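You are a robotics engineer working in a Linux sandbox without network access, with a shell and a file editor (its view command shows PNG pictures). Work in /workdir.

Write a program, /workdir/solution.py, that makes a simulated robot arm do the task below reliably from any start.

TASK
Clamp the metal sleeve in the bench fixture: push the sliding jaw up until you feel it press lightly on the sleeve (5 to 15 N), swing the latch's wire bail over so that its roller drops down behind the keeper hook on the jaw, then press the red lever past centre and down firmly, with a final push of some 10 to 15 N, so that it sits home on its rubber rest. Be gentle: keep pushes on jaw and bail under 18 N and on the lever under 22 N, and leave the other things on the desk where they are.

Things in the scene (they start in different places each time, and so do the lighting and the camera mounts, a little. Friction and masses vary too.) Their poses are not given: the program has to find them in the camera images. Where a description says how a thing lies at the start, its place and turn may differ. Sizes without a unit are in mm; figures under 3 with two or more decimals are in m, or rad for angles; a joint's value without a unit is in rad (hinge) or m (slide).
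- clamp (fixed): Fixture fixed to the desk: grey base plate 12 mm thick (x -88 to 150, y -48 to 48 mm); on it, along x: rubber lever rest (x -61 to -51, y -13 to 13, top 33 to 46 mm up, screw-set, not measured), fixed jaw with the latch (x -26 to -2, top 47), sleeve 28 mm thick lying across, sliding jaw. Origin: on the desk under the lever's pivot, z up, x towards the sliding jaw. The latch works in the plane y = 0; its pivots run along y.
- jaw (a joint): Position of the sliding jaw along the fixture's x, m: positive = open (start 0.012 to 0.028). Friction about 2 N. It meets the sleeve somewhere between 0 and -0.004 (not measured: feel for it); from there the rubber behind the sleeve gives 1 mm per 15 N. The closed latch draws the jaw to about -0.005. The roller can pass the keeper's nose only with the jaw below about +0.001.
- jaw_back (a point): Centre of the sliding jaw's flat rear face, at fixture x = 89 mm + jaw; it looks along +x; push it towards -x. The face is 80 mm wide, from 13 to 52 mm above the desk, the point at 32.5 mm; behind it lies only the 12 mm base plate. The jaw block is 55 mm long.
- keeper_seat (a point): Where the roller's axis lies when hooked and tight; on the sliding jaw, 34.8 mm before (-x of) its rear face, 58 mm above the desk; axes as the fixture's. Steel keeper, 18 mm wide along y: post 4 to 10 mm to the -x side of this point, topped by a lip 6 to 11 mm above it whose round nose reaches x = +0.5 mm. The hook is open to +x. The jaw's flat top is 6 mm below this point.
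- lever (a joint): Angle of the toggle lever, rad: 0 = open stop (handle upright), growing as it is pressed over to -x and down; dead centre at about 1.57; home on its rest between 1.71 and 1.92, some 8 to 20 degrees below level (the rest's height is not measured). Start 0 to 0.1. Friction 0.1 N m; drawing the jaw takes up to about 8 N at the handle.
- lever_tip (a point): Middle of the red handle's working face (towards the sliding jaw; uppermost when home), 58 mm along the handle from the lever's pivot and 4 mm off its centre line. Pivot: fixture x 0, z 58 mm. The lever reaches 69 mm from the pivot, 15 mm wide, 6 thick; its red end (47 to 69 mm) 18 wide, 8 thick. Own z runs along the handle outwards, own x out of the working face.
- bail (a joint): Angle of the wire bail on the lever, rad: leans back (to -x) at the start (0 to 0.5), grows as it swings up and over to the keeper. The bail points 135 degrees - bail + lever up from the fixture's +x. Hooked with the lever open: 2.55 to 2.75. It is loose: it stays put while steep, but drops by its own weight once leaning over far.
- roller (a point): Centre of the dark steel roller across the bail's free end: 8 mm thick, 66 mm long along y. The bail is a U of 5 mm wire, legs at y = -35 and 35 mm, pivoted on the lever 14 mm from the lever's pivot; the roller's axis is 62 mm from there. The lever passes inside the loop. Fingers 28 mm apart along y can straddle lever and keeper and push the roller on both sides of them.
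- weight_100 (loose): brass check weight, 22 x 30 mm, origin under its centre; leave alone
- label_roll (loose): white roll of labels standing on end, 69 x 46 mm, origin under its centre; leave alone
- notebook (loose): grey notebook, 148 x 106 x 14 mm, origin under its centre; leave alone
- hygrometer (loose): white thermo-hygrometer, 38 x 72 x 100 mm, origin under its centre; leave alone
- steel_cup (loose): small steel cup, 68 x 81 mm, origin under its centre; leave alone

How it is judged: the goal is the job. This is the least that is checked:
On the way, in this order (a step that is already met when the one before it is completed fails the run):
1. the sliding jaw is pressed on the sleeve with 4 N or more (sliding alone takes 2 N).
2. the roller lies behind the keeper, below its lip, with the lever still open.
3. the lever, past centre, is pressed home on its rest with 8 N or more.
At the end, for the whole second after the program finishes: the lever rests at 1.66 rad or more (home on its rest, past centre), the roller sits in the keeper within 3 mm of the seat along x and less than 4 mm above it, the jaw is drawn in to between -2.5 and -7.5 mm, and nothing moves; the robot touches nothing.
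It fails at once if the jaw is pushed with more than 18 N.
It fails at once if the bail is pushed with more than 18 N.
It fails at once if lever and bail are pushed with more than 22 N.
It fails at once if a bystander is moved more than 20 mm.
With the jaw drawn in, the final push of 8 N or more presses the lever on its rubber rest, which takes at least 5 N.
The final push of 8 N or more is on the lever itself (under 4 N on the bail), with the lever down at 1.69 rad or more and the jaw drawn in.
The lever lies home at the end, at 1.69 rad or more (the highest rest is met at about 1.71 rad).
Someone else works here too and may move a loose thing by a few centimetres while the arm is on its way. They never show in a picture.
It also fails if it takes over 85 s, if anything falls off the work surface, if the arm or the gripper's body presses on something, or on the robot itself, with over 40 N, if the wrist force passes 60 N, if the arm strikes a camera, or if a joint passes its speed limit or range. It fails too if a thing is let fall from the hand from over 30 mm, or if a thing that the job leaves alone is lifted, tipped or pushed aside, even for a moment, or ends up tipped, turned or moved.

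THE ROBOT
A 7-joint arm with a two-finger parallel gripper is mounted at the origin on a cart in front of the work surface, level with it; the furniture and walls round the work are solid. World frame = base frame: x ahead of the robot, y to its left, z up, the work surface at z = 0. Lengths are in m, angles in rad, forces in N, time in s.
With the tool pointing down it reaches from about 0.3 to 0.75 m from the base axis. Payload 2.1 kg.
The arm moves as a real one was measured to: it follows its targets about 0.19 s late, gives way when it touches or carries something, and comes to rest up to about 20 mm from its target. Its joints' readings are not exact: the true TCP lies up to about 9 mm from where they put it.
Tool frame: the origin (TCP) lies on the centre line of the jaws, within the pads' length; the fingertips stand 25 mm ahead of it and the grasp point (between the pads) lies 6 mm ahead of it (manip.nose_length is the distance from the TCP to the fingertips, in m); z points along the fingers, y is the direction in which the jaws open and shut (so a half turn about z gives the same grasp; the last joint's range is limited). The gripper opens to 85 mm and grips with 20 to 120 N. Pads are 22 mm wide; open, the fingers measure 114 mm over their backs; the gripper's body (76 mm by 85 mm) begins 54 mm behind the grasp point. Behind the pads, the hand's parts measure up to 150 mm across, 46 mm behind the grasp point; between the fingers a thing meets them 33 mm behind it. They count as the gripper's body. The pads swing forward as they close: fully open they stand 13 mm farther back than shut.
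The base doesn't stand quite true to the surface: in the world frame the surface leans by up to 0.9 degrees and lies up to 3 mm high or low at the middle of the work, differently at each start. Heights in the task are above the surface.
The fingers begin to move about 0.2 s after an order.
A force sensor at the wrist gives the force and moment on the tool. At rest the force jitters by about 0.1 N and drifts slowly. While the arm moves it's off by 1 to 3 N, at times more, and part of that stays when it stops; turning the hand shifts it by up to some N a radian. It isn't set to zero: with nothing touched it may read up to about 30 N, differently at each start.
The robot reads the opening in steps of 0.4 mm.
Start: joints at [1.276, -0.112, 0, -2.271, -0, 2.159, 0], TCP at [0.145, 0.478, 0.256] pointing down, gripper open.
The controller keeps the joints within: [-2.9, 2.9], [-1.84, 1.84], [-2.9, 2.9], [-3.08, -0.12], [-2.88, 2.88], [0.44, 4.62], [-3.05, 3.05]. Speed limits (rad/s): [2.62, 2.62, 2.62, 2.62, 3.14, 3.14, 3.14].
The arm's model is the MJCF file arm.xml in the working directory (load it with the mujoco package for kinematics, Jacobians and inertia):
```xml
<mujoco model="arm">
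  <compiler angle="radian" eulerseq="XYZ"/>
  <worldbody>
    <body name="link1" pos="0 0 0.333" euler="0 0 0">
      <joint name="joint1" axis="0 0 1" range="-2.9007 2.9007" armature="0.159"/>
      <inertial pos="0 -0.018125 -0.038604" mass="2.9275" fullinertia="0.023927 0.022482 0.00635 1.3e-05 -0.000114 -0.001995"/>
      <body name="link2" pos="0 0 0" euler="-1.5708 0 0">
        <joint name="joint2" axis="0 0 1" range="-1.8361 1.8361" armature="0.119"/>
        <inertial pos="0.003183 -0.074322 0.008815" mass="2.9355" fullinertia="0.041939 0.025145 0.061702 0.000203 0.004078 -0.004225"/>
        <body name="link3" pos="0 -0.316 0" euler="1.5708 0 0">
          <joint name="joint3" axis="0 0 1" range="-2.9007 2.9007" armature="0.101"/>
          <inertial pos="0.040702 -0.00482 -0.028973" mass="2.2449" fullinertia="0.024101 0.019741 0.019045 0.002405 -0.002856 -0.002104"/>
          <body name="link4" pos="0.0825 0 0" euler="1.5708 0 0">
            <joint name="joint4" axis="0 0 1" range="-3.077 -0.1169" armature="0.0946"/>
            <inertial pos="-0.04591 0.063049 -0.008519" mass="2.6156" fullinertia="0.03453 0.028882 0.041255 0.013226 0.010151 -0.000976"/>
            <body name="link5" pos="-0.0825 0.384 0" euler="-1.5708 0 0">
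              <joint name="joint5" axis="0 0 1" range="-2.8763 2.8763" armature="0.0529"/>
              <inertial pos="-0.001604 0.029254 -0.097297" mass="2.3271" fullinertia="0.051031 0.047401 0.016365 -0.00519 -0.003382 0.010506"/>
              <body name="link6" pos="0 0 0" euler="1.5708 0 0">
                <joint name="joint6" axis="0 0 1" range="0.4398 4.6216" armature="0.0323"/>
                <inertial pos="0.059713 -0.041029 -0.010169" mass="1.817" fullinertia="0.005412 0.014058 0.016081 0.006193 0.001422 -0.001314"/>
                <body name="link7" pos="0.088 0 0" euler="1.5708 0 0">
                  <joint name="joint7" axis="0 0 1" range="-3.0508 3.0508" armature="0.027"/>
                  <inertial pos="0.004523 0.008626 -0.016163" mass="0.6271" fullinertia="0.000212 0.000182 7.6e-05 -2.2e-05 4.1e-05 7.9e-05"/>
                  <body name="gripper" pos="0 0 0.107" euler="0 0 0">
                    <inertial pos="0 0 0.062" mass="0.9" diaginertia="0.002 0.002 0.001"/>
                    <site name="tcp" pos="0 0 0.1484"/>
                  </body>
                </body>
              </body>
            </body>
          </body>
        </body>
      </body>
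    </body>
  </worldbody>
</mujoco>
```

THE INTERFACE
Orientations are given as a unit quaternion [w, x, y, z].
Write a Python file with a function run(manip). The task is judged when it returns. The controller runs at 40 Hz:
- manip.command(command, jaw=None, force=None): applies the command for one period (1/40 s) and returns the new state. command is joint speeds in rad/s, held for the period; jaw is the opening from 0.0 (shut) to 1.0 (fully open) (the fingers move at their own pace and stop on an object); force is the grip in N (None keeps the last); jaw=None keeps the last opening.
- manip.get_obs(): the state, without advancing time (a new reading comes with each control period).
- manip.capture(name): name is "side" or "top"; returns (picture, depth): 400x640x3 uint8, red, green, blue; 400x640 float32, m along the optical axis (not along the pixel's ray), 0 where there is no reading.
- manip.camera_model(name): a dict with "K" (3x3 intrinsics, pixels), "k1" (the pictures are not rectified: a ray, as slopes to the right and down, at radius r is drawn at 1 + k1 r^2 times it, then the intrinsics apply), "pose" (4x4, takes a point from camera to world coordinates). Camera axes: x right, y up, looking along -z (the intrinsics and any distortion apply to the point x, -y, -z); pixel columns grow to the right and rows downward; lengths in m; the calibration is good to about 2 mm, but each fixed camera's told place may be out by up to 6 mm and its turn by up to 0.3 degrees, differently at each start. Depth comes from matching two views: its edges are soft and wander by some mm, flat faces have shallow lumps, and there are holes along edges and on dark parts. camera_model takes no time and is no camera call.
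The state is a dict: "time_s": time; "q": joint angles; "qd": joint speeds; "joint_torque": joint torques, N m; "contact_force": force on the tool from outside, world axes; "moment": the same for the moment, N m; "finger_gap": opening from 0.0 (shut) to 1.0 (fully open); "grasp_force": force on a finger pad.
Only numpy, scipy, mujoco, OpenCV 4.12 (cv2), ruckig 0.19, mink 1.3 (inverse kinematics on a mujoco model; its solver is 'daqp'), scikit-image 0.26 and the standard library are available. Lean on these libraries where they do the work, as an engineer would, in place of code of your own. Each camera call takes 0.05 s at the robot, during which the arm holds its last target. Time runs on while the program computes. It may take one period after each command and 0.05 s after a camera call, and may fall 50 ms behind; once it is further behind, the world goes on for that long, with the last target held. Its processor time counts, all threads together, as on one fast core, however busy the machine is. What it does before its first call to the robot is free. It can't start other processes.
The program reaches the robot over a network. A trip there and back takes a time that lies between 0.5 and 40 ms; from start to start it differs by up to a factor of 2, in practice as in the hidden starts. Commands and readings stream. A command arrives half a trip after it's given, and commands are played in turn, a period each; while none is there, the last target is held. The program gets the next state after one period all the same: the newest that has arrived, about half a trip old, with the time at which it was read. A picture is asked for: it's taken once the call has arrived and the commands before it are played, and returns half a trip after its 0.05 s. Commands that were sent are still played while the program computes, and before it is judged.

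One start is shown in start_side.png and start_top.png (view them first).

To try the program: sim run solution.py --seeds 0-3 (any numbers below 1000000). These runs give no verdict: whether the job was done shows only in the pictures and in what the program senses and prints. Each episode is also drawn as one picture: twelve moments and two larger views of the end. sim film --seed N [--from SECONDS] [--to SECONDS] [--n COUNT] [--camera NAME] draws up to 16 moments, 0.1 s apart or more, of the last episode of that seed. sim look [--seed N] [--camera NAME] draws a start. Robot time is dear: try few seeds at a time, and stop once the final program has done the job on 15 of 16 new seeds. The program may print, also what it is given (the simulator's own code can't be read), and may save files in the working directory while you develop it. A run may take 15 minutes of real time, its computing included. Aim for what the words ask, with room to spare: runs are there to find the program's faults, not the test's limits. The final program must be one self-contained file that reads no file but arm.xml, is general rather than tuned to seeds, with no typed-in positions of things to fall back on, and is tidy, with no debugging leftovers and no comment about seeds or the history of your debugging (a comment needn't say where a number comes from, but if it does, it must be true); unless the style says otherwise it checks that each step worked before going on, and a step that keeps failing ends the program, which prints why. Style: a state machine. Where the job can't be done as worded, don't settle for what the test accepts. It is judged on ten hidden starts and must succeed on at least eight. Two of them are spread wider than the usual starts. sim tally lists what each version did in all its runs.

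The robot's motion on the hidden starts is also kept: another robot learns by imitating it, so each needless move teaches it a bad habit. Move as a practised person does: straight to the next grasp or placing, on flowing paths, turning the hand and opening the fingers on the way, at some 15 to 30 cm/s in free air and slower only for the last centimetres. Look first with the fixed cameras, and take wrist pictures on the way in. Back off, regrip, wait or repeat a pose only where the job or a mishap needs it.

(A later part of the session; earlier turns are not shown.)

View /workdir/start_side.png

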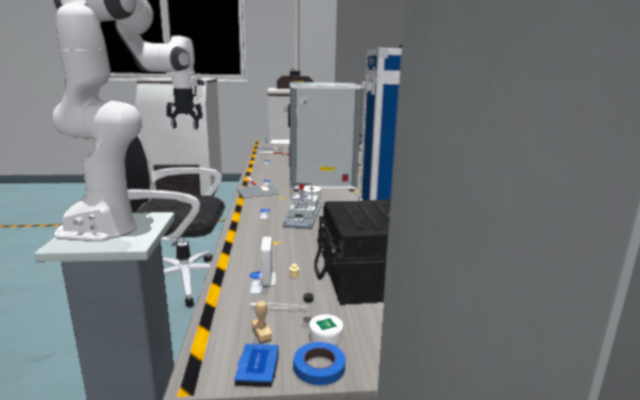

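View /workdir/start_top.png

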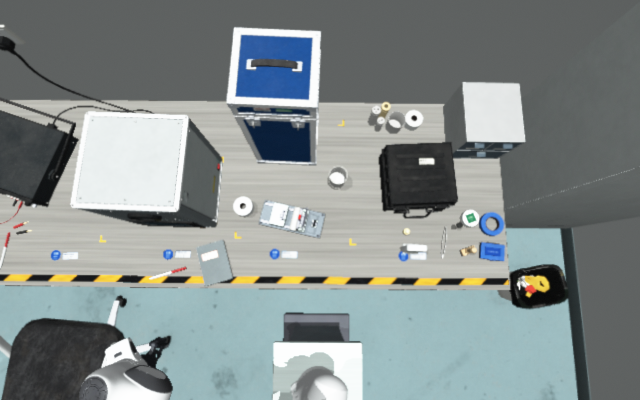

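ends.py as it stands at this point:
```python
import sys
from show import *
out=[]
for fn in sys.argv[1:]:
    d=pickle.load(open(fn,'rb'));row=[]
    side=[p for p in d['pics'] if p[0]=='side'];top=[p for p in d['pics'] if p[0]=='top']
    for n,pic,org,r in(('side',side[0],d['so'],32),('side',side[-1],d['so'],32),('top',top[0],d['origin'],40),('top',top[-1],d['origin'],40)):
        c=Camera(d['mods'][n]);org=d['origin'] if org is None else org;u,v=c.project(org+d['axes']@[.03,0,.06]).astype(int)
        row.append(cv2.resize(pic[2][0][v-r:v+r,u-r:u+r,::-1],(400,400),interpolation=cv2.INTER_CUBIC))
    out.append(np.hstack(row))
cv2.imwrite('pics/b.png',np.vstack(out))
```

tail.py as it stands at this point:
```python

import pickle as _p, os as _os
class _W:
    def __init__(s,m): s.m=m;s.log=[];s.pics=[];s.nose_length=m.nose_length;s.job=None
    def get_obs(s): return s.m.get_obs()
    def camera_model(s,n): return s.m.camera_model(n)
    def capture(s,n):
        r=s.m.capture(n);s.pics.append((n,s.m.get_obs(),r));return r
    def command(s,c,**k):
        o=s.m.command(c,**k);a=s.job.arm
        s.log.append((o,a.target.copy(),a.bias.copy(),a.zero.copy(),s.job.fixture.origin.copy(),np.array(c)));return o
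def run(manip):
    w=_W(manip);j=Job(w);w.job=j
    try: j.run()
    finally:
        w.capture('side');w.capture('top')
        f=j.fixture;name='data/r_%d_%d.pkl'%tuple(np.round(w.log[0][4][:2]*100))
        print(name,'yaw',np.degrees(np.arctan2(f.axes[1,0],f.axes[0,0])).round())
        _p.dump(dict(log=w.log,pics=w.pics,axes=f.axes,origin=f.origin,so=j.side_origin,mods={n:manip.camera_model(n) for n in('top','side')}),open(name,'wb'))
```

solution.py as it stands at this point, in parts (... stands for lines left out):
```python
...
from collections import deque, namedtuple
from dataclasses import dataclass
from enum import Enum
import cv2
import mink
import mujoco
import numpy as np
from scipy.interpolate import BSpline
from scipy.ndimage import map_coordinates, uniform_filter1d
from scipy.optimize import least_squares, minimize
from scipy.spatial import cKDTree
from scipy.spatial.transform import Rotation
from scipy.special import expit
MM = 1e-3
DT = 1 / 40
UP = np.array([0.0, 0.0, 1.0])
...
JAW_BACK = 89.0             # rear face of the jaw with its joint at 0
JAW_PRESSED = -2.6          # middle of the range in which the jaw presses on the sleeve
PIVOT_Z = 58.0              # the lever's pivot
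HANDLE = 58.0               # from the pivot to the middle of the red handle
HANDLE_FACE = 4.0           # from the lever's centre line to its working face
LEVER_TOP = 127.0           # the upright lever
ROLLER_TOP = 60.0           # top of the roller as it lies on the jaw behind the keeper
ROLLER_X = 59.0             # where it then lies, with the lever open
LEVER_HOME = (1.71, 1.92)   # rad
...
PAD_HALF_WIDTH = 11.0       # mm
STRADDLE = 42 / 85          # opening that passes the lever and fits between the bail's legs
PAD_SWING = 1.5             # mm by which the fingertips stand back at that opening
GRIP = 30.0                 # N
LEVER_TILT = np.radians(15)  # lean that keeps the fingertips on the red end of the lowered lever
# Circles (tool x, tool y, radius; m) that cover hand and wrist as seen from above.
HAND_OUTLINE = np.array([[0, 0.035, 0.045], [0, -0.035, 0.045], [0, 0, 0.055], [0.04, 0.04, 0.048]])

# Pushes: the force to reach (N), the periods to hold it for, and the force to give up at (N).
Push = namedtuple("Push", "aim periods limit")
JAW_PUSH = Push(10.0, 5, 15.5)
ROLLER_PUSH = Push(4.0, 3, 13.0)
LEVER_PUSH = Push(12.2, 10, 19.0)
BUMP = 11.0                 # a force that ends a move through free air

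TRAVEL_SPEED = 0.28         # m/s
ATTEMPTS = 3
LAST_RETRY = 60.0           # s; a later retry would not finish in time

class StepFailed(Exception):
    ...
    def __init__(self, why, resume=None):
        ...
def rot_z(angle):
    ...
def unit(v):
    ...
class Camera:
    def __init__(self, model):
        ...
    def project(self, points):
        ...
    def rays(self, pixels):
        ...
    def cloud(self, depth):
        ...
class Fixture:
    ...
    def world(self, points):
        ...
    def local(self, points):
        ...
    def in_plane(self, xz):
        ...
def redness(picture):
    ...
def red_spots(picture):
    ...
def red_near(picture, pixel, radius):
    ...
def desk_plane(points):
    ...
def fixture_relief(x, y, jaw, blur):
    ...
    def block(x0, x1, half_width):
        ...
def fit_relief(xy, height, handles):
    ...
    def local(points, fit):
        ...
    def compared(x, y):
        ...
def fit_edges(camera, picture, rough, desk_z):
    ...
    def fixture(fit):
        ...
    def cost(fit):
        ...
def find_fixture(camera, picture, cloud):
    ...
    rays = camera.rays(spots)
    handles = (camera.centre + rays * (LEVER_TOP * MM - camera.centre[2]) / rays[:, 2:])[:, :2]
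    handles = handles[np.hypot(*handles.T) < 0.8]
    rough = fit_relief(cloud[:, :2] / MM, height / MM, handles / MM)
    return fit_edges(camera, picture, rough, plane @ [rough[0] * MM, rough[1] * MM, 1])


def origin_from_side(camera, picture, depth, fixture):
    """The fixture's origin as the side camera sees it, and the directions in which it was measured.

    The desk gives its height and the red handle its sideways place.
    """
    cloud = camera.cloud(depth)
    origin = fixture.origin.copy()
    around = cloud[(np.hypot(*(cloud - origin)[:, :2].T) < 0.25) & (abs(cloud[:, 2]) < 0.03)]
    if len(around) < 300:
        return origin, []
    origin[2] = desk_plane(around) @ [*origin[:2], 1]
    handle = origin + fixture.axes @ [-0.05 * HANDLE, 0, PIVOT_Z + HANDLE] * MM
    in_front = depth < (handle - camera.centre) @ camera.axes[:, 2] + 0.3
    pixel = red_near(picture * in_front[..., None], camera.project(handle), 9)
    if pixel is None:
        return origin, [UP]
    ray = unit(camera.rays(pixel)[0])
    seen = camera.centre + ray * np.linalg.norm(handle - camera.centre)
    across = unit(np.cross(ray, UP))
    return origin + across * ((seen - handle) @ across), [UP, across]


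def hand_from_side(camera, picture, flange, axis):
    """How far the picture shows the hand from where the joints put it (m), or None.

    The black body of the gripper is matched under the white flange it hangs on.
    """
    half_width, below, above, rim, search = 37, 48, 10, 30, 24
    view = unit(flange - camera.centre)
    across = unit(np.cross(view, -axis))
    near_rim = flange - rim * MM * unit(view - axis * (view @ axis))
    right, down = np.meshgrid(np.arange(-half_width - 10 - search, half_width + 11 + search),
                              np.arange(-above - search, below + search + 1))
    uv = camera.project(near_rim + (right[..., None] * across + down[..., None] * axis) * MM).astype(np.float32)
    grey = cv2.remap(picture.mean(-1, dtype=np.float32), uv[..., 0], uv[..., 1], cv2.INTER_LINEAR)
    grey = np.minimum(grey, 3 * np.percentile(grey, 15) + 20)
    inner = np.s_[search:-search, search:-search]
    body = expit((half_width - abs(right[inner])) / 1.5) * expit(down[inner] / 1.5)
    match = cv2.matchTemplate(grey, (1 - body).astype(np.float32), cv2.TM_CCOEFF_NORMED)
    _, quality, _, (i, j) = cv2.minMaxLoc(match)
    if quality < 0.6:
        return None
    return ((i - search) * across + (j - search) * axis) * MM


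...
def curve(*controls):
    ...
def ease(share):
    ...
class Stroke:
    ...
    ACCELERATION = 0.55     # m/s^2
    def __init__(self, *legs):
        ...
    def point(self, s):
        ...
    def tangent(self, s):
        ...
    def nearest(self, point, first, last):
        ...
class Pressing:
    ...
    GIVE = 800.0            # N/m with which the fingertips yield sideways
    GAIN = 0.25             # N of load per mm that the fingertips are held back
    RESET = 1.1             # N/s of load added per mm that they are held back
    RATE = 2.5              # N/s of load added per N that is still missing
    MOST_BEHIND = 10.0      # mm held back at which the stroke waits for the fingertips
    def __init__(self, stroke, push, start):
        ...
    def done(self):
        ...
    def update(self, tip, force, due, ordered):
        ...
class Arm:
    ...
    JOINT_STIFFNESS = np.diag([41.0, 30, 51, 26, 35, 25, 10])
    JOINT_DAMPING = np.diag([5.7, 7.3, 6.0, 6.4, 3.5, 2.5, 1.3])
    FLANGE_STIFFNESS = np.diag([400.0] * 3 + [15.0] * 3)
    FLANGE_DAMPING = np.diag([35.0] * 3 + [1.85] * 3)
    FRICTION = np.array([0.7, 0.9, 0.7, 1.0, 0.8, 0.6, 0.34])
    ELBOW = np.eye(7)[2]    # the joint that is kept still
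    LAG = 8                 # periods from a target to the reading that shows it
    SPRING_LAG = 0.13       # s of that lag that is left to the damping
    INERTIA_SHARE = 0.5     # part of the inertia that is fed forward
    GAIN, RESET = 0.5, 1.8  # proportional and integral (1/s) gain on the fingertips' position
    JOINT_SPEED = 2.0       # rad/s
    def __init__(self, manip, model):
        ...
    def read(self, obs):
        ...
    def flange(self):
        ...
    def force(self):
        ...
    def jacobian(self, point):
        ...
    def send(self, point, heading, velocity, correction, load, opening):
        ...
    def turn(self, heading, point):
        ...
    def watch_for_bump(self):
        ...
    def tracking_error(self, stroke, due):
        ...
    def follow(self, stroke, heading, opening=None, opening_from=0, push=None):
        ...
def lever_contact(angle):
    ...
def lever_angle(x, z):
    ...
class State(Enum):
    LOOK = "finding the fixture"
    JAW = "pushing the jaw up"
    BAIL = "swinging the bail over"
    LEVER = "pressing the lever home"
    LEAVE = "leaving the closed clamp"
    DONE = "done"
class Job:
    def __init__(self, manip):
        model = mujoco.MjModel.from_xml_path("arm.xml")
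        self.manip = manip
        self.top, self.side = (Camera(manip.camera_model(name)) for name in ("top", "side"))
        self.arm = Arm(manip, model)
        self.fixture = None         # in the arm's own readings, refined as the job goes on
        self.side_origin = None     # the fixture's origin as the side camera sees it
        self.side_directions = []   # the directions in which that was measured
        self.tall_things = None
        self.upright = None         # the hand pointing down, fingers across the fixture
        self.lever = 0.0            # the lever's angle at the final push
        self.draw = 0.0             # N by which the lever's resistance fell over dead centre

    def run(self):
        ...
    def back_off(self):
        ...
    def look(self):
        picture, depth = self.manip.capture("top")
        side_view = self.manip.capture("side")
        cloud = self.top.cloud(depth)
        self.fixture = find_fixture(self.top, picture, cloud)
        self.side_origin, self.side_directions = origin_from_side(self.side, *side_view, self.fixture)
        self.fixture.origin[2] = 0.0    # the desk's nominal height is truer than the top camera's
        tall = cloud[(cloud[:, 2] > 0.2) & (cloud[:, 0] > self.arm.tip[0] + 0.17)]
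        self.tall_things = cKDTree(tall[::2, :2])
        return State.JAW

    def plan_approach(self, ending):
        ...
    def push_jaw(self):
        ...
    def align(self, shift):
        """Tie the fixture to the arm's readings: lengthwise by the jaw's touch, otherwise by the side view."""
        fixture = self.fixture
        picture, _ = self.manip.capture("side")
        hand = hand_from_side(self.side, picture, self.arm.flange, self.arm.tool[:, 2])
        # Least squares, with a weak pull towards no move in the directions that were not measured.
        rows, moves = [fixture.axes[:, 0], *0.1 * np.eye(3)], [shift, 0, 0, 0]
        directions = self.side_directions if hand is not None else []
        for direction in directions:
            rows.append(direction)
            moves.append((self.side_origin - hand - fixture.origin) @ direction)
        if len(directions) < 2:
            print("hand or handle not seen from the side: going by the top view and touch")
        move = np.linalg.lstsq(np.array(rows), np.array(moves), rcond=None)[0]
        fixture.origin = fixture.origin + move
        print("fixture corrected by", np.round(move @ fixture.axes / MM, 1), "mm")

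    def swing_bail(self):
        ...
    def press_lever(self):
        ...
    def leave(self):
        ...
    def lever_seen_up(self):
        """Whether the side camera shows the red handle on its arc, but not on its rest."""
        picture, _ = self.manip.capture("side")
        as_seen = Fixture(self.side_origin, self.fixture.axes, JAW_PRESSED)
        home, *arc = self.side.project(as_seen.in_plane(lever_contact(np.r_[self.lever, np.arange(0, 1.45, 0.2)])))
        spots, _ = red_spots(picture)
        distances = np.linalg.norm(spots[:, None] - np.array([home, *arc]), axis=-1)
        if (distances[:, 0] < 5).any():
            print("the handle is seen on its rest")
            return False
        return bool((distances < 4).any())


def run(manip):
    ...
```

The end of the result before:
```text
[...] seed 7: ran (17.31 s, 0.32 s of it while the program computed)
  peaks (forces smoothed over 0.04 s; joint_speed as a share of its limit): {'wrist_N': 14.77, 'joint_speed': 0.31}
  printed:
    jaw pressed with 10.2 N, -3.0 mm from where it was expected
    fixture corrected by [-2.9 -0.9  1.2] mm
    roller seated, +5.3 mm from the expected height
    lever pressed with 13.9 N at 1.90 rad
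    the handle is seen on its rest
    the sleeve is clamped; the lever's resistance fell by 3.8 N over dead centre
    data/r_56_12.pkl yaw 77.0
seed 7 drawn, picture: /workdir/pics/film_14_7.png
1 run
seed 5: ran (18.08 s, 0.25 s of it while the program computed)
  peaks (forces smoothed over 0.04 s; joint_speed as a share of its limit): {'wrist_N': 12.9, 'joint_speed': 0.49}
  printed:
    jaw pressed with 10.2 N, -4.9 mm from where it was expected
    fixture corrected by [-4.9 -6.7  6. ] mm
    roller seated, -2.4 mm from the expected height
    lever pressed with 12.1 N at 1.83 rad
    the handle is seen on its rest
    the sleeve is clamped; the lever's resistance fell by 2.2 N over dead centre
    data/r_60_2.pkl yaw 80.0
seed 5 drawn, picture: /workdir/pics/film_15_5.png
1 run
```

```bash
cd /workdir; cat > zs.py <<'E'
import glob,pickle,show
from solution import *
np.set_printoptions(precision=1,suppress=True,linewidth=200)
R_=[];ims=[]
for fn in sorted(glob.glob('data/r_*')):
    d=pickle.load(open(fn,'rb'));c=Camera(d['mods']['top']);s=Camera(d['mods']['side']);A=d['axes'];org=d['origin']
    im0,dep0=d['pics'][1][2];n,o,(im,dep)=d['pics'][2];P,R=show.fk(o['q']);fl=P-R[:,2]*.1734
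    hand=hand_from_side(s,im,fl,R[:,2]);ft=find_fixture(c,d['pics'][0][2][0],c.cloud(d['pics'][0][2][1]))
    so,_=origin_from_side(s,im0,dep0,ft)
    # red extents in a frame that is shifted by the hand's offset
    def patch(im):
        Y,Z=np.meshgrid(np.arange(-25,26),np.arange(140,89,-1));uv=s.project(org+hand+np.stack([0*Y-3,Y,Z],-1)*MM@A.T).astype(np.float32)
        return cv2.remap(im,uv[...,0],uv[...,1],cv2.INTER_LINEAR)
    p=patch(im0);r=redness(p)[:,17:34].mean(1);k=np.flatnonzero(r>.45*r.max());top,bot=140-k[0],140-k[-1]
    w=np.clip(redness(p)-.2,0,1);cen=140-(w.sum(1)@np.arange(51))/w.sum()
    # depth at the hand
    uv=s.project(fl+hand+R[:,2]*.025).round().astype(int);dd=dep[uv[1]-4:uv[1]+5,uv[0]-5:uv[0]+6];dz=np.median(dd[dd>0])-(fl-s.centre)@s.axes[:,2]+.034
    row=np.array([org[2],(so-hand)[2]-org[2],(top-127)*MM,(bot-105)*MM,(cen-116)*MM,ft.origin[2],so[2],hand[2],dz])/MM;R_.append(row)
    print(fn,row);ims.append(cv2.resize(p[...,::-1],None,fx=4,fy=4))
print('true, desk resid, top, bot, centroid, ztop, zside, handz, handdepth');print(np.mean(R_,0),np.std(R_,0))
cv2.imwrite('pics/b.png',np.vstack([np.hstack((ims+[ims[0]*0]*7)[i:i+8]) for i in range(0,len(ims),8)]))
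E
python zs.py
```

View /workdir/pics/b.png

```text
data/r_49_3.pkl [ 3.1 -2.  -3.   7.   2.2  2.4  1.1 -0.  12.4]
data/r_50_-5.pkl [ 6.  -0.6  0.   0.  -1.7  5.6  2.3 -3.   2.4]
data/r_52_0.pkl [ -0.6   1.4   2.    2.   -0.2  -5.3  -9.2 -10.   12.9]
data/r_56_12.pkl [ 6.6 -5.3 -1.  -1.   2.   6.1  0.2 -1.  14.9]
data/r_56_8.pkl [ 4.4 -0.   2.   0.   1.2  0.9 -2.6 -7.  13.4]
data/r_60_2.pkl [ 3.6  2.5 -7.   0.  -3.2 -2.7  6.   0.  -3.7]
true, desk resid, top, bot, centroid, ztop, zside, handz, handdepth
[ 3.8 -0.7 -1.2  1.3  0.1  1.2 -0.4 -3.5  8.7] [2.3 2.5 3.1 2.7 2.  4.1 4.7 3.8 6.9]
```

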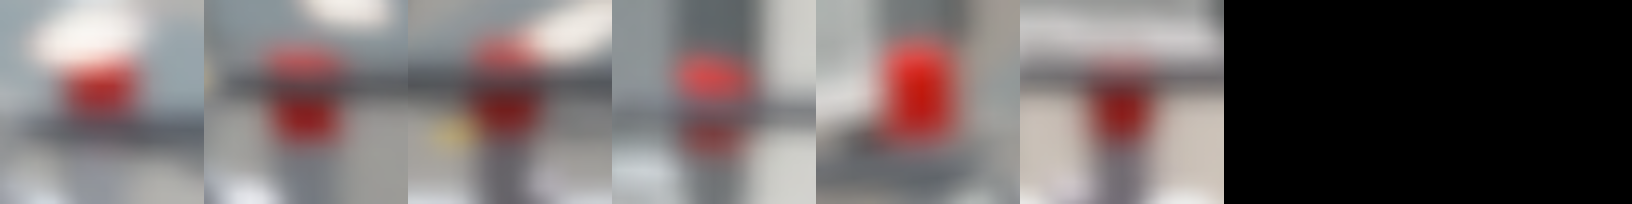

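```bash
cd /workdir; export OMP_NUM_THREADS=1 OPENBLAS_NUM_THREADS=1; python - <<'E'
s=open('solution.py').read()
def rep(a,b):
    global s
    assert s.count(a)==1,a
    s=s.replace(a,b)
a=s.index("def origin_from_side");b=s.index("def hand_from_side")
s=s[:a]+'''def origin_from_side(camera, picture, depth, fixture):
    """Where the side camera puts the fixture's origin, as (direction, coordinate along it) pairs.

    The desk gives a height; the red handle gives a height and a sideways place.
    """
    cloud = camera.cloud(depth)
    origin, sightings = fixture.origin.copy(), []
    around = cloud[(np.hypot(*(cloud - origin)[:, :2].T) < 0.25) & (abs(cloud[:, 2]) < 0.03)]
    if len(around) > 300:
        origin[2] = desk_plane(around) @ [*origin[:2], 1]
        sightings.append((UP, origin[2]))
    to_handle = fixture.axes @ [-0.05 * HANDLE, 0, PIVOT_Z + HANDLE] * MM
    in_front = depth < (origin + to_handle - camera.centre) @ camera.axes[:, 2] + 0.3
    pixel = red_near(picture * in_front[..., None], camera.project(origin + to_handle), 9)
    if pixel is not None:
        ray = unit(camera.rays(pixel)[0])
        across = unit(np.cross(ray, UP))
        sightings += [(direction, (camera.centre - to_handle) @ direction)
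                      for direction in (across, np.cross(across, ray))]
    return sightings


'''+s[b:]
rep('''        self.side_origin = None     # the fixture's origin as the side camera sees it
        self.side_directions = []   # the directions in which that was measured
''','''        self.sightings = []         # of the fixture's origin, by the side camera
        self.side_offset = np.zeros(3)  # from the arm's readings to where the side camera sees things
''')
rep("self.side_origin, self.side_directions = origin","self.sightings = origin")
rep('''        directions = self.side_directions if hand is not None else []
        for direction in directions:
            rows.append(direction)
            moves.append((self.side_origin - hand - fixture.origin) @ direction)
        if len(directions) < 2:
''','''        if hand is not None:
            self.side_offset = hand
            for direction, coordinate in self.sightings:
                rows.append(direction)
                moves.append(coordinate - (fixture.origin + hand) @ direction)
        if hand is None or len(self.sightings) < 2:
''')
rep('''        as_seen = Fixture(self.side_origin, self.fixture.axes, JAW_PRESSED)
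        home, *arc = self.side.project(as_seen.in_plane(lever_contact(np.r_[self.lever, np.arange(0, 1.45, 0.2)])))
''','''        handle = self.fixture.in_plane(lever_contact(np.r_[self.lever, np.arange(0, 1.45, 0.2)]))
        expected = self.side.project(handle + self.side_offset)
''');rep("np.array([home, *arc])","expected")
rep("Push(12.2, 10","Push(11.8, 10")
open('solution.py','w').write(s)
E
sed -i 's/so=j.side_origin/so=f.origin+j.side_offset/' tail.py
cat > replay.py <<'E'
import glob,pickle,show,solution
from solution import *
solution.print=lambda *a:None
for fn in sorted(glob.glob('data/r_*')):
    d=pickle.load(open(fn,'rb'));pics=iter(d['pics'])
    class M:
        nose_length=.025
        def get_obs(s): return d['pics'][0][1]
        def camera_model(s,n): return d['mods'][n]
        def capture(s,n): return next(pics)[2]
    j=Job(M());j.look();j.arm.read(d['pics'][2][1]);j.align((j.fixture.local(j.arm.tip)[0]-97.4)*MM)
    r=j.fixture.local(d['origin']).round(1);j.fixture.origin=d['origin'];j.lever=1.82
    print(fn,r,len(j.sightings),j.lever_seen_up())
E
python replay.py; python mock.py 0 2; cat solution.py tail.py > dev.py
```

```text
data/r_49_3.pkl [-0.6 -0.4  0.1] 3 False
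data/r_50_-5.pkl [0.2 0.2 1.2] 3 False
data/r_52_0.pkl [ 0.2  1.  -0.7] 3 False
data/r_56_12.pkl [-0.8 -0.3  2. ] 3 False
data/r_56_8.pkl [-0.1 -0.2 -0.5] 3 False
data/r_60_2.pkl [0.9 0.2 0.2] 3 False
0 ok  t=15.4 peaks jaw=10.4 lever=15.2 bail=6.3 fx=0.0 ymax=3.5 yrms=1.1 v jaw/roll/rest=21/12/21 Fend=[-4.7  5.7 13.3] jerk=0.25 
1 ok  t=15.2 peaks jaw=11.3 lever=11.8 bail=7.4 fx=0.0 ymax=2.4 yrms=0.8 v jaw/roll/rest=21/14/10 Fend=[-1.9  1.6 11.5] jerk=0.17
```

```bash
cd /workdir; md5sum solution.py; sim run solution.py --seeds 1000-1003
```

```text
443775777af0dc64526d244191f7103c  solution.py
seed 1000: ran (16.96 s, 0.3 s of it while the program computed)
  peaks (forces smoothed over 0.04 s; joint_speed as a share of its limit): {'wrist_N': 12.88, 'joint_speed': 0.36}
  printed:
    jaw pressed with 10.3 N, -4.1 mm from where it was expected
    fixture corrected by [-3.7  3.  -1.2] mm
    roller seated, +0.5 mm from the expected height
    lever pressed with 11.8 N at 1.75 rad
    the handle is seen on its rest
    the sleeve is clamped; the lever's resistance fell by 4.1 N over dead centre
seed 1001: ran (17.77 s, 0.13 s of it while the program computed)
  peaks (forces smoothed over 0.04 s; joint_speed as a share of its limit): {'wrist_N': 12.02, 'joint_speed': 0.37}
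  printed:
    jaw pressed with 10.3 N, -0.4 mm from where it was expected
    fixture corrected by [ 0.5 -5.7  5.4] mm
    roller seated, -3.4 mm from the expected height
    lever pressed with 11.7 N at 1.91 rad
    the handle is seen on its rest
    the sleeve is clamped; the lever's resistance fell by 2.5 N over dead centre
seed 1002: ran (16.59 s, 0.28 s of it while the program computed)
  peaks (forces smoothed over 0.04 s; joint_speed as a share of its limit): {'wrist_N': 13.01, 'joint_speed': 0.35}
  printed:
    jaw pressed with 10.5 N, +2.7 mm from where it was expected
    fixture corrected by [2.7 0.5 3.4] mm
    roller seated, +0.3 mm from the expected height
    lever pressed with 12.4 N at 1.73 rad
    the handle is seen on its rest
    the sleeve is clamped; the lever's resistance fell by 3.0 N over dead centre
seed 1003: ran (17.93 s, 0.12 s of it while the program computed)
  peaks (forces smoothed over 0.04 s; joint_speed as a share of its limit): {'wrist_N': 12.0, 'joint_speed': 0.3}
  printed:
    jaw pressed with 10.6 N, -8.1 mm from where it was expected
    fixture corrected by [-7.2  1.7  1.4] mm
    roller seated, +1.5 mm from the expected height
    lever pressed with 11.2 N at 1.88 rad
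    the handle is seen on its rest
    the sleeve is clamped; the lever's resistance fell by 6.3 N over dead centre
seed 1000 drawn, picture: /workdir/pics/film_19_1000.png
seed 1001 drawn, picture: /workdir/pics/film_19_1001.png
seed 1002 drawn, picture: /workdir/pics/film_19_1002.png
seed 1003 drawn, picture: /workdir/pics/film_19_1003.png
4 run
```

```bash
cd /workdir; sim run solution.py --seeds 1004-1009 | grep -v drawn
```

View /workdir/pics/film_19_1001.png

```text
seed 1004: ran (16.61 s, 0.15 s of it while the program computed)
  peaks (forces smoothed over 0.04 s; joint_speed as a share of its limit): {'wrist_N': 14.11, 'joint_speed': 0.34}
  printed:
    jaw pressed with 10.4 N, +4.0 mm from where it was expected
    fixture corrected by [ 4.7 -4.2 -0.4] mm
    roller seated, +0.8 mm from the expected height
    lever pressed with 13.1 N at 1.82 rad
    the handle is seen on its rest
    the sleeve is clamped; the lever's resistance fell by 5.0 N over dead centre
seed 1005: ran (16.6 s, 0.12 s of it while the program computed)
  peaks (forces smoothed over 0.04 s; joint_speed as a share of its limit): {'wrist_N': 12.73, 'joint_speed': 0.54}
  printed:
    jaw pressed with 10.1 N, +4.3 mm from where it was expected
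    fixture corrected by [ 5.9 -8.5  4.6] mm
    roller seated, -1.1 mm from the expected height
    lever pressed with 11.6 N at 1.76 rad
    the handle is seen on its rest
    the sleeve is clamped; the lever's resistance fell by 6.0 N over dead centre
seed 1006: ran (17.29 s, 0.21 s of it while the program computed)
  peaks (forces smoothed over 0.04 s; joint_speed as a share of its limit): {'wrist_N': 12.42, 'joint_speed': 0.32}
  printed:
    jaw pressed with 10.3 N, -2.6 mm from where it was expected
    fixture corrected by [-2.5 -3.5  3.5] mm
    roller seated, +0.5 mm from the expected height
    lever pressed with 11.5 N at 1.78 rad
    the handle is seen on its rest
    the sleeve is clamped; the lever's resistance fell by 5.6 N over dead centre
seed 1007: ran (16.64 s, 0.13 s of it while the program computed)
  peaks (forces smoothed over 0.04 s; joint_speed as a share of its limit): {'wrist_N': 13.36, 'joint_speed': 0.37}
  printed:
    jaw pressed with 10.3 N, +2.9 mm from where it was expected
    fixture corrected by [ 2.2 -5.2 -0.8] mm
    roller seated, +0.7 mm from the expected height
    lever pressed with 12.8 N at 1.76 rad
    the handle is seen on its rest
    the sleeve is clamped; the lever's resistance fell by 5.0 N over dead centre
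seed 1008: ran (17.41 s, 0.17 s of it while the program computed)
  peaks (forces smoothed over 0.04 s; joint_speed as a share of its limit): {'wrist_N': 12.4, 'joint_speed': 0.37}
  printed:
    jaw pressed with 10.5 N, +0.3 mm from where it was expected
    fixture corrected by [0.4 4.  8.8] mm
    roller seated, -3.5 mm from the expected height
    lever pressed with 11.6 N at 1.88 rad
    the handle is seen on its rest
    the sleeve is clamped; the lever's resistance fell by 7.3 N over dead centre
seed 1009: ran (17.37 s, 0.27 s of it while the program computed)
  peaks (forces smoothed over 0.04 s; joint_speed as a share of its limit): {'wrist_N': 12.12, 'joint_speed': 0.32}
  printed:
    jaw pressed with 10.4 N, +2.5 mm from where it was expected
    fixture corrected by [ 2.7 -3.4  5.3] mm
    roller seated, -2.4 mm from the expected height
    lever pressed with 11.4 N at 1.77 rad
    the handle is seen on its rest
    the sleeve is clamped; the lever's resistance fell by 5.2 N over dead centre
6 run
```

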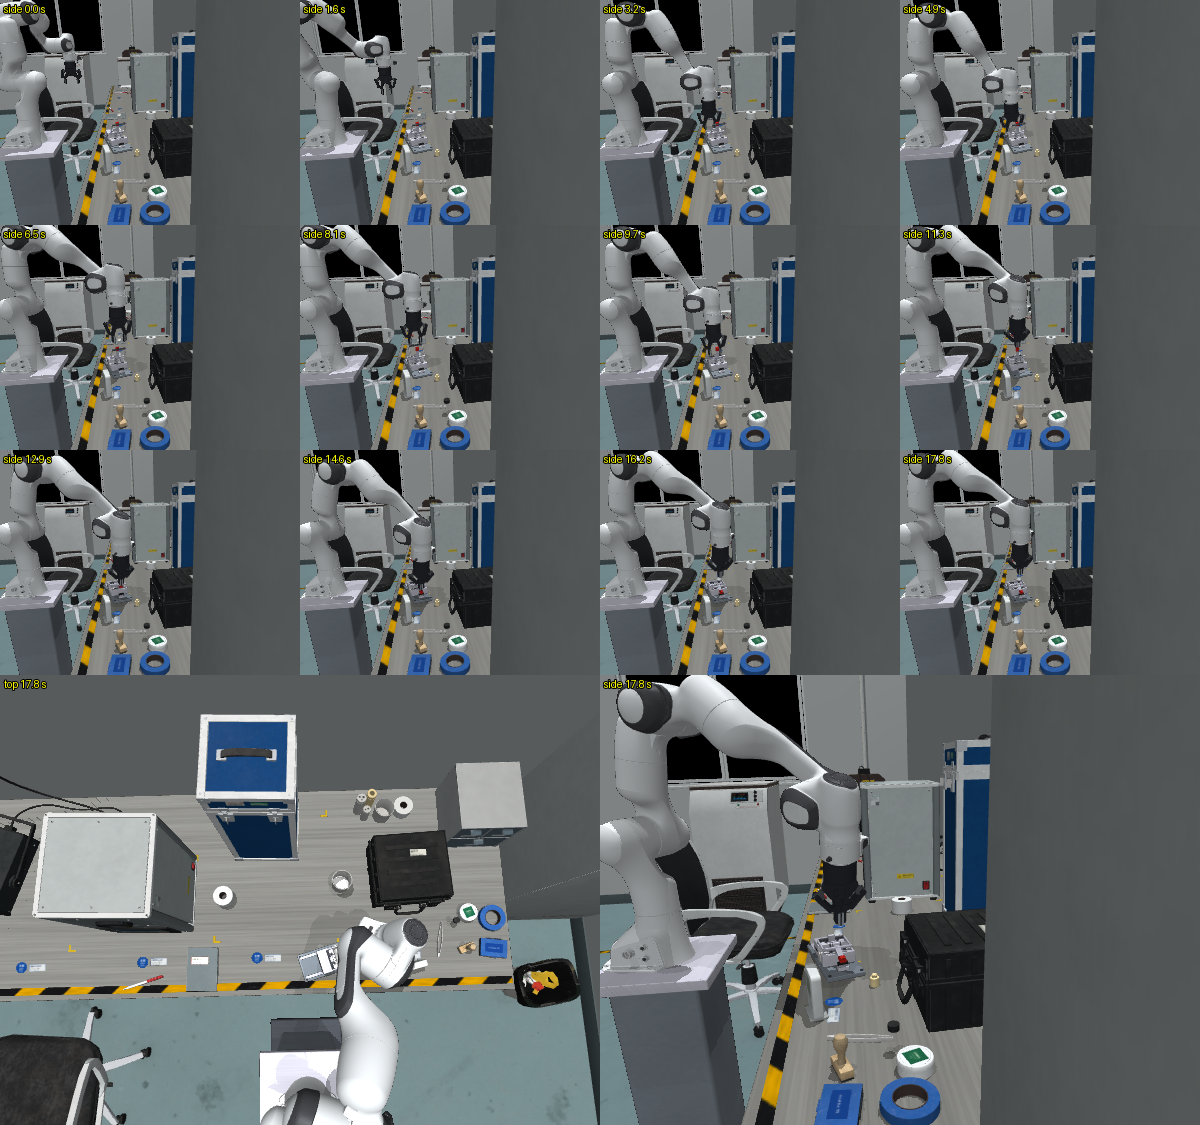

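```bash
cd /workdir; sim run solution.py --seeds 1010-1015 | grep -v drawn; md5sum solution.py; sim tally | tail -15
python - <<'E'
import cv2,glob,numpy as np
F=[glob.glob(f'pics/film_*_{s}.png')[0] for s in range(1000,1016)];o=[]
for f in F:
    im=cv2.imread(f);a=cv2.resize(im[860:1060,750:950],None,fx=2,fy=2,interpolation=cv2.INTER_CUBIC);cv2.putText(a,f[-8:-4],(5,20),0,.7,(0,255,255),2);o.append(a)
cv2.imwrite('pics/b.png',np.vstack([np.hstack(o[i:i+4]) for i in range(0,16,4)]))
E
```

View /workdir/pics/b.png

```text
seed 1010: ran (17.29 s, 0.11 s of it while the program computed)
  peaks (forces smoothed over 0.04 s; joint_speed as a share of its limit): {'wrist_N': 11.98, 'joint_speed': 0.38}
  printed:
    jaw pressed with 10.5 N, -4.7 mm from where it was expected
    fixture corrected by [-4.  -7.3  2.9] mm
    roller seated, +0.5 mm from the expected height
    lever pressed with 11.3 N at 1.86 rad
    the handle is seen on its rest
    the sleeve is clamped; the lever's resistance fell by 6.4 N over dead centre
seed 1011: ran (17.51 s, 0.28 s of it while the program computed)
  peaks (forces smoothed over 0.04 s; joint_speed as a share of its limit): {'wrist_N': 13.27, 'joint_speed': 0.36}
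  printed:
    jaw pressed with 10.6 N, -5.1 mm from where it was expected
    fixture corrected by [-4.5  6.   2.9] mm
    roller seated, +1.1 mm from the expected height
    lever pressed with 12.0 N at 1.92 rad
    the handle is seen on its rest
    the sleeve is clamped; the lever's resistance fell by 2.9 N over dead centre
seed 1012: ran (16.97 s, 0.28 s of it while the program computed)
  peaks (forces smoothed over 0.04 s; joint_speed as a share of its limit): {'wrist_N': 14.28, 'joint_speed': 0.33}
  printed:
    jaw pressed with 10.3 N, -2.4 mm from where it was expected
    fixture corrected by [-2.9  3.8  5.7] mm
    roller seated, -1.4 mm from the expected height
    lever pressed with 13.7 N at 1.77 rad
    the handle is seen on its rest
    the sleeve is clamped; the lever's resistance fell by 4.6 N over dead centre
seed 1013: ran (17.6 s, 0.27 s of it while the program computed)
  peaks (forces smoothed over 0.04 s; joint_speed as a share of its limit): {'wrist_N': 14.61, 'joint_speed': 0.31}
  printed:
    jaw pressed with 10.3 N, -3.6 mm from where it was expected
    fixture corrected by [-4.  -6.8  1.3] mm
    roller seated, +0.4 mm from the expected height
    lever pressed with 13.9 N at 1.84 rad
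    the handle is seen on its rest
    the sleeve is clamped; the lever's resistance fell by 5.2 N over dead centre
seed 1014: ran (16.98 s, 0.28 s of it while the program computed)
  peaks (forces smoothed over 0.04 s; joint_speed as a share of its limit): {'wrist_N': 12.8, 'joint_speed': 0.38}
  printed:
    jaw pressed with 10.4 N, -6.4 mm from where it was expected
    fixture corrected by [-6.5 -3.2  1.5] mm
    roller seated, -1.9 mm from the expected height
    lever pressed with 12.4 N at 1.76 rad
    the handle is seen on its rest
    the sleeve is clamped; the lever's resistance fell by 3.9 N over dead centre
seed 1015: ran (18.31 s, 0.23 s of it while the program computed)
  peaks (forces smoothed over 0.04 s; joint_speed as a share of its limit): {'wrist_N': 12.89, 'joint_speed': 0.33}
  printed:
    jaw pressed with 10.2 N, -9.0 mm from where it was expected
    fixture corrected by [ -8.8 -11.3   3. ] mm
    roller seated, +0.4 mm from the expected height
    lever pressed with 11.4 N at 1.90 rad
    the handle is seen on its rest
    the sleeve is clamped; the lever's resistance fell by 2.1 N over dead centre
6 run
443775777af0dc64526d244191f7103c  solution.py
version 1, grab.py: 8 runs, on seeds 0-7; peak wrist force 0 N, highest fall 0 mm, largest shift of a thing to be left alone 0 mm
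version 2, ident.py: 1 runs, on seeds 0; peak wrist force 10 N, highest fall 0 mm, largest shift of a thing to be left alone 0 mm
version 3, dev.py: 1 runs, on seeds 0; peak wrist force 16 N, highest fall 0 mm, largest shift of a thing to be left alone 0 mm
version 4, dev.py: 3 runs, on seeds 1-3; peak wrist force 15 N, highest fall 0 mm, largest shift of a thing to be left alone 0 mm
version 5, dev.py: 1 runs, on seeds 7; peak wrist force 15 N, highest fall 0 mm, largest shift of a thing to be left alone 0 mm
version 6, devflip.py: 1 runs, on seeds 5; peak wrist force 13 N, highest fall 0 mm, largest shift of a thing to be left alone 0 mm
version 7, solution.py as it stands: 16 runs, on seeds 1000-1015; peak wrist force 15 N, highest fall 0 mm, largest shift of a thing to be left alone 0 mm
```

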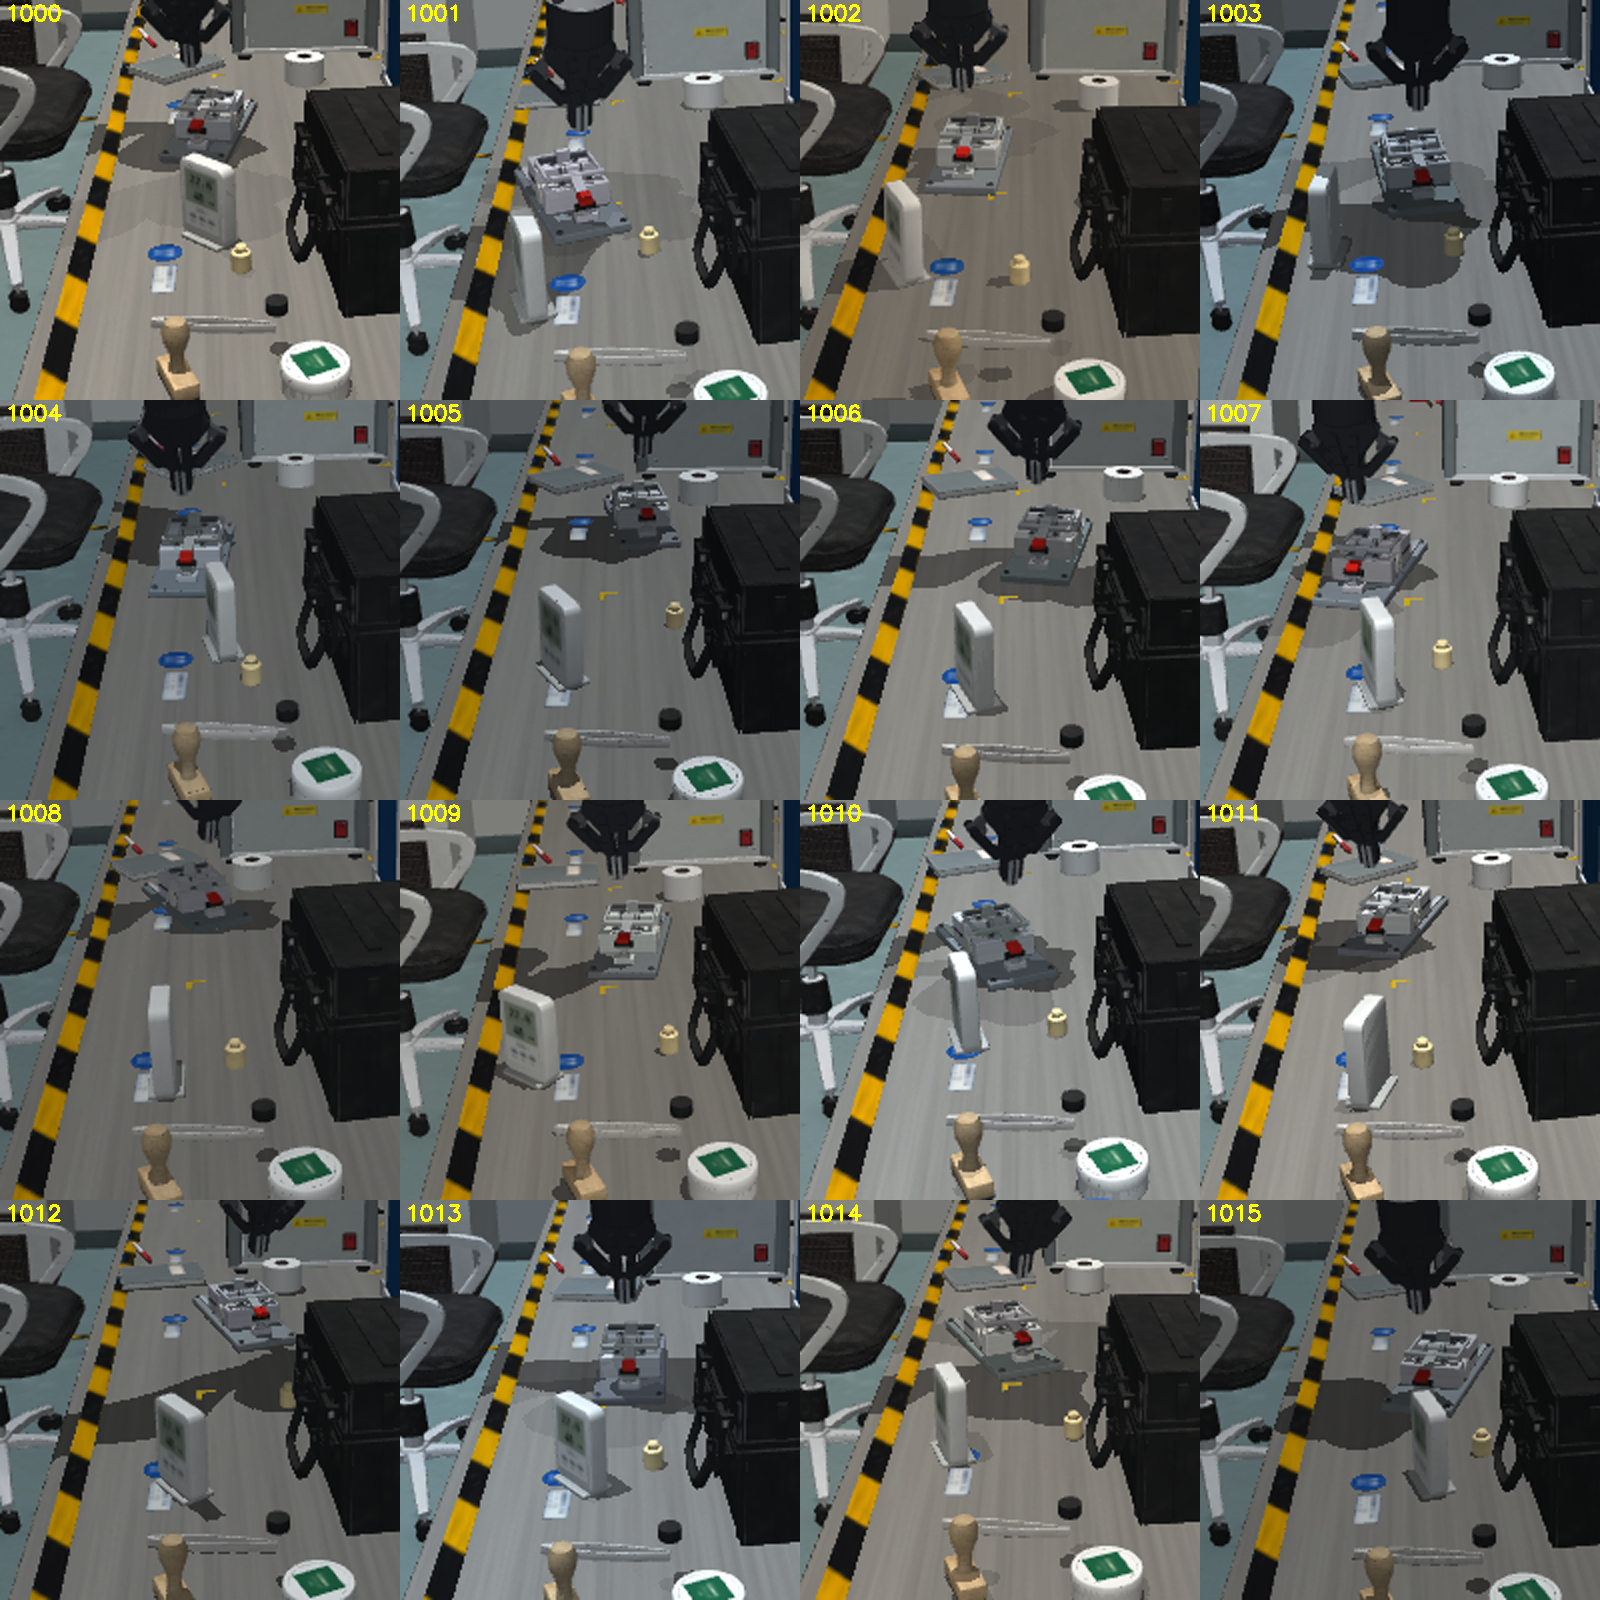

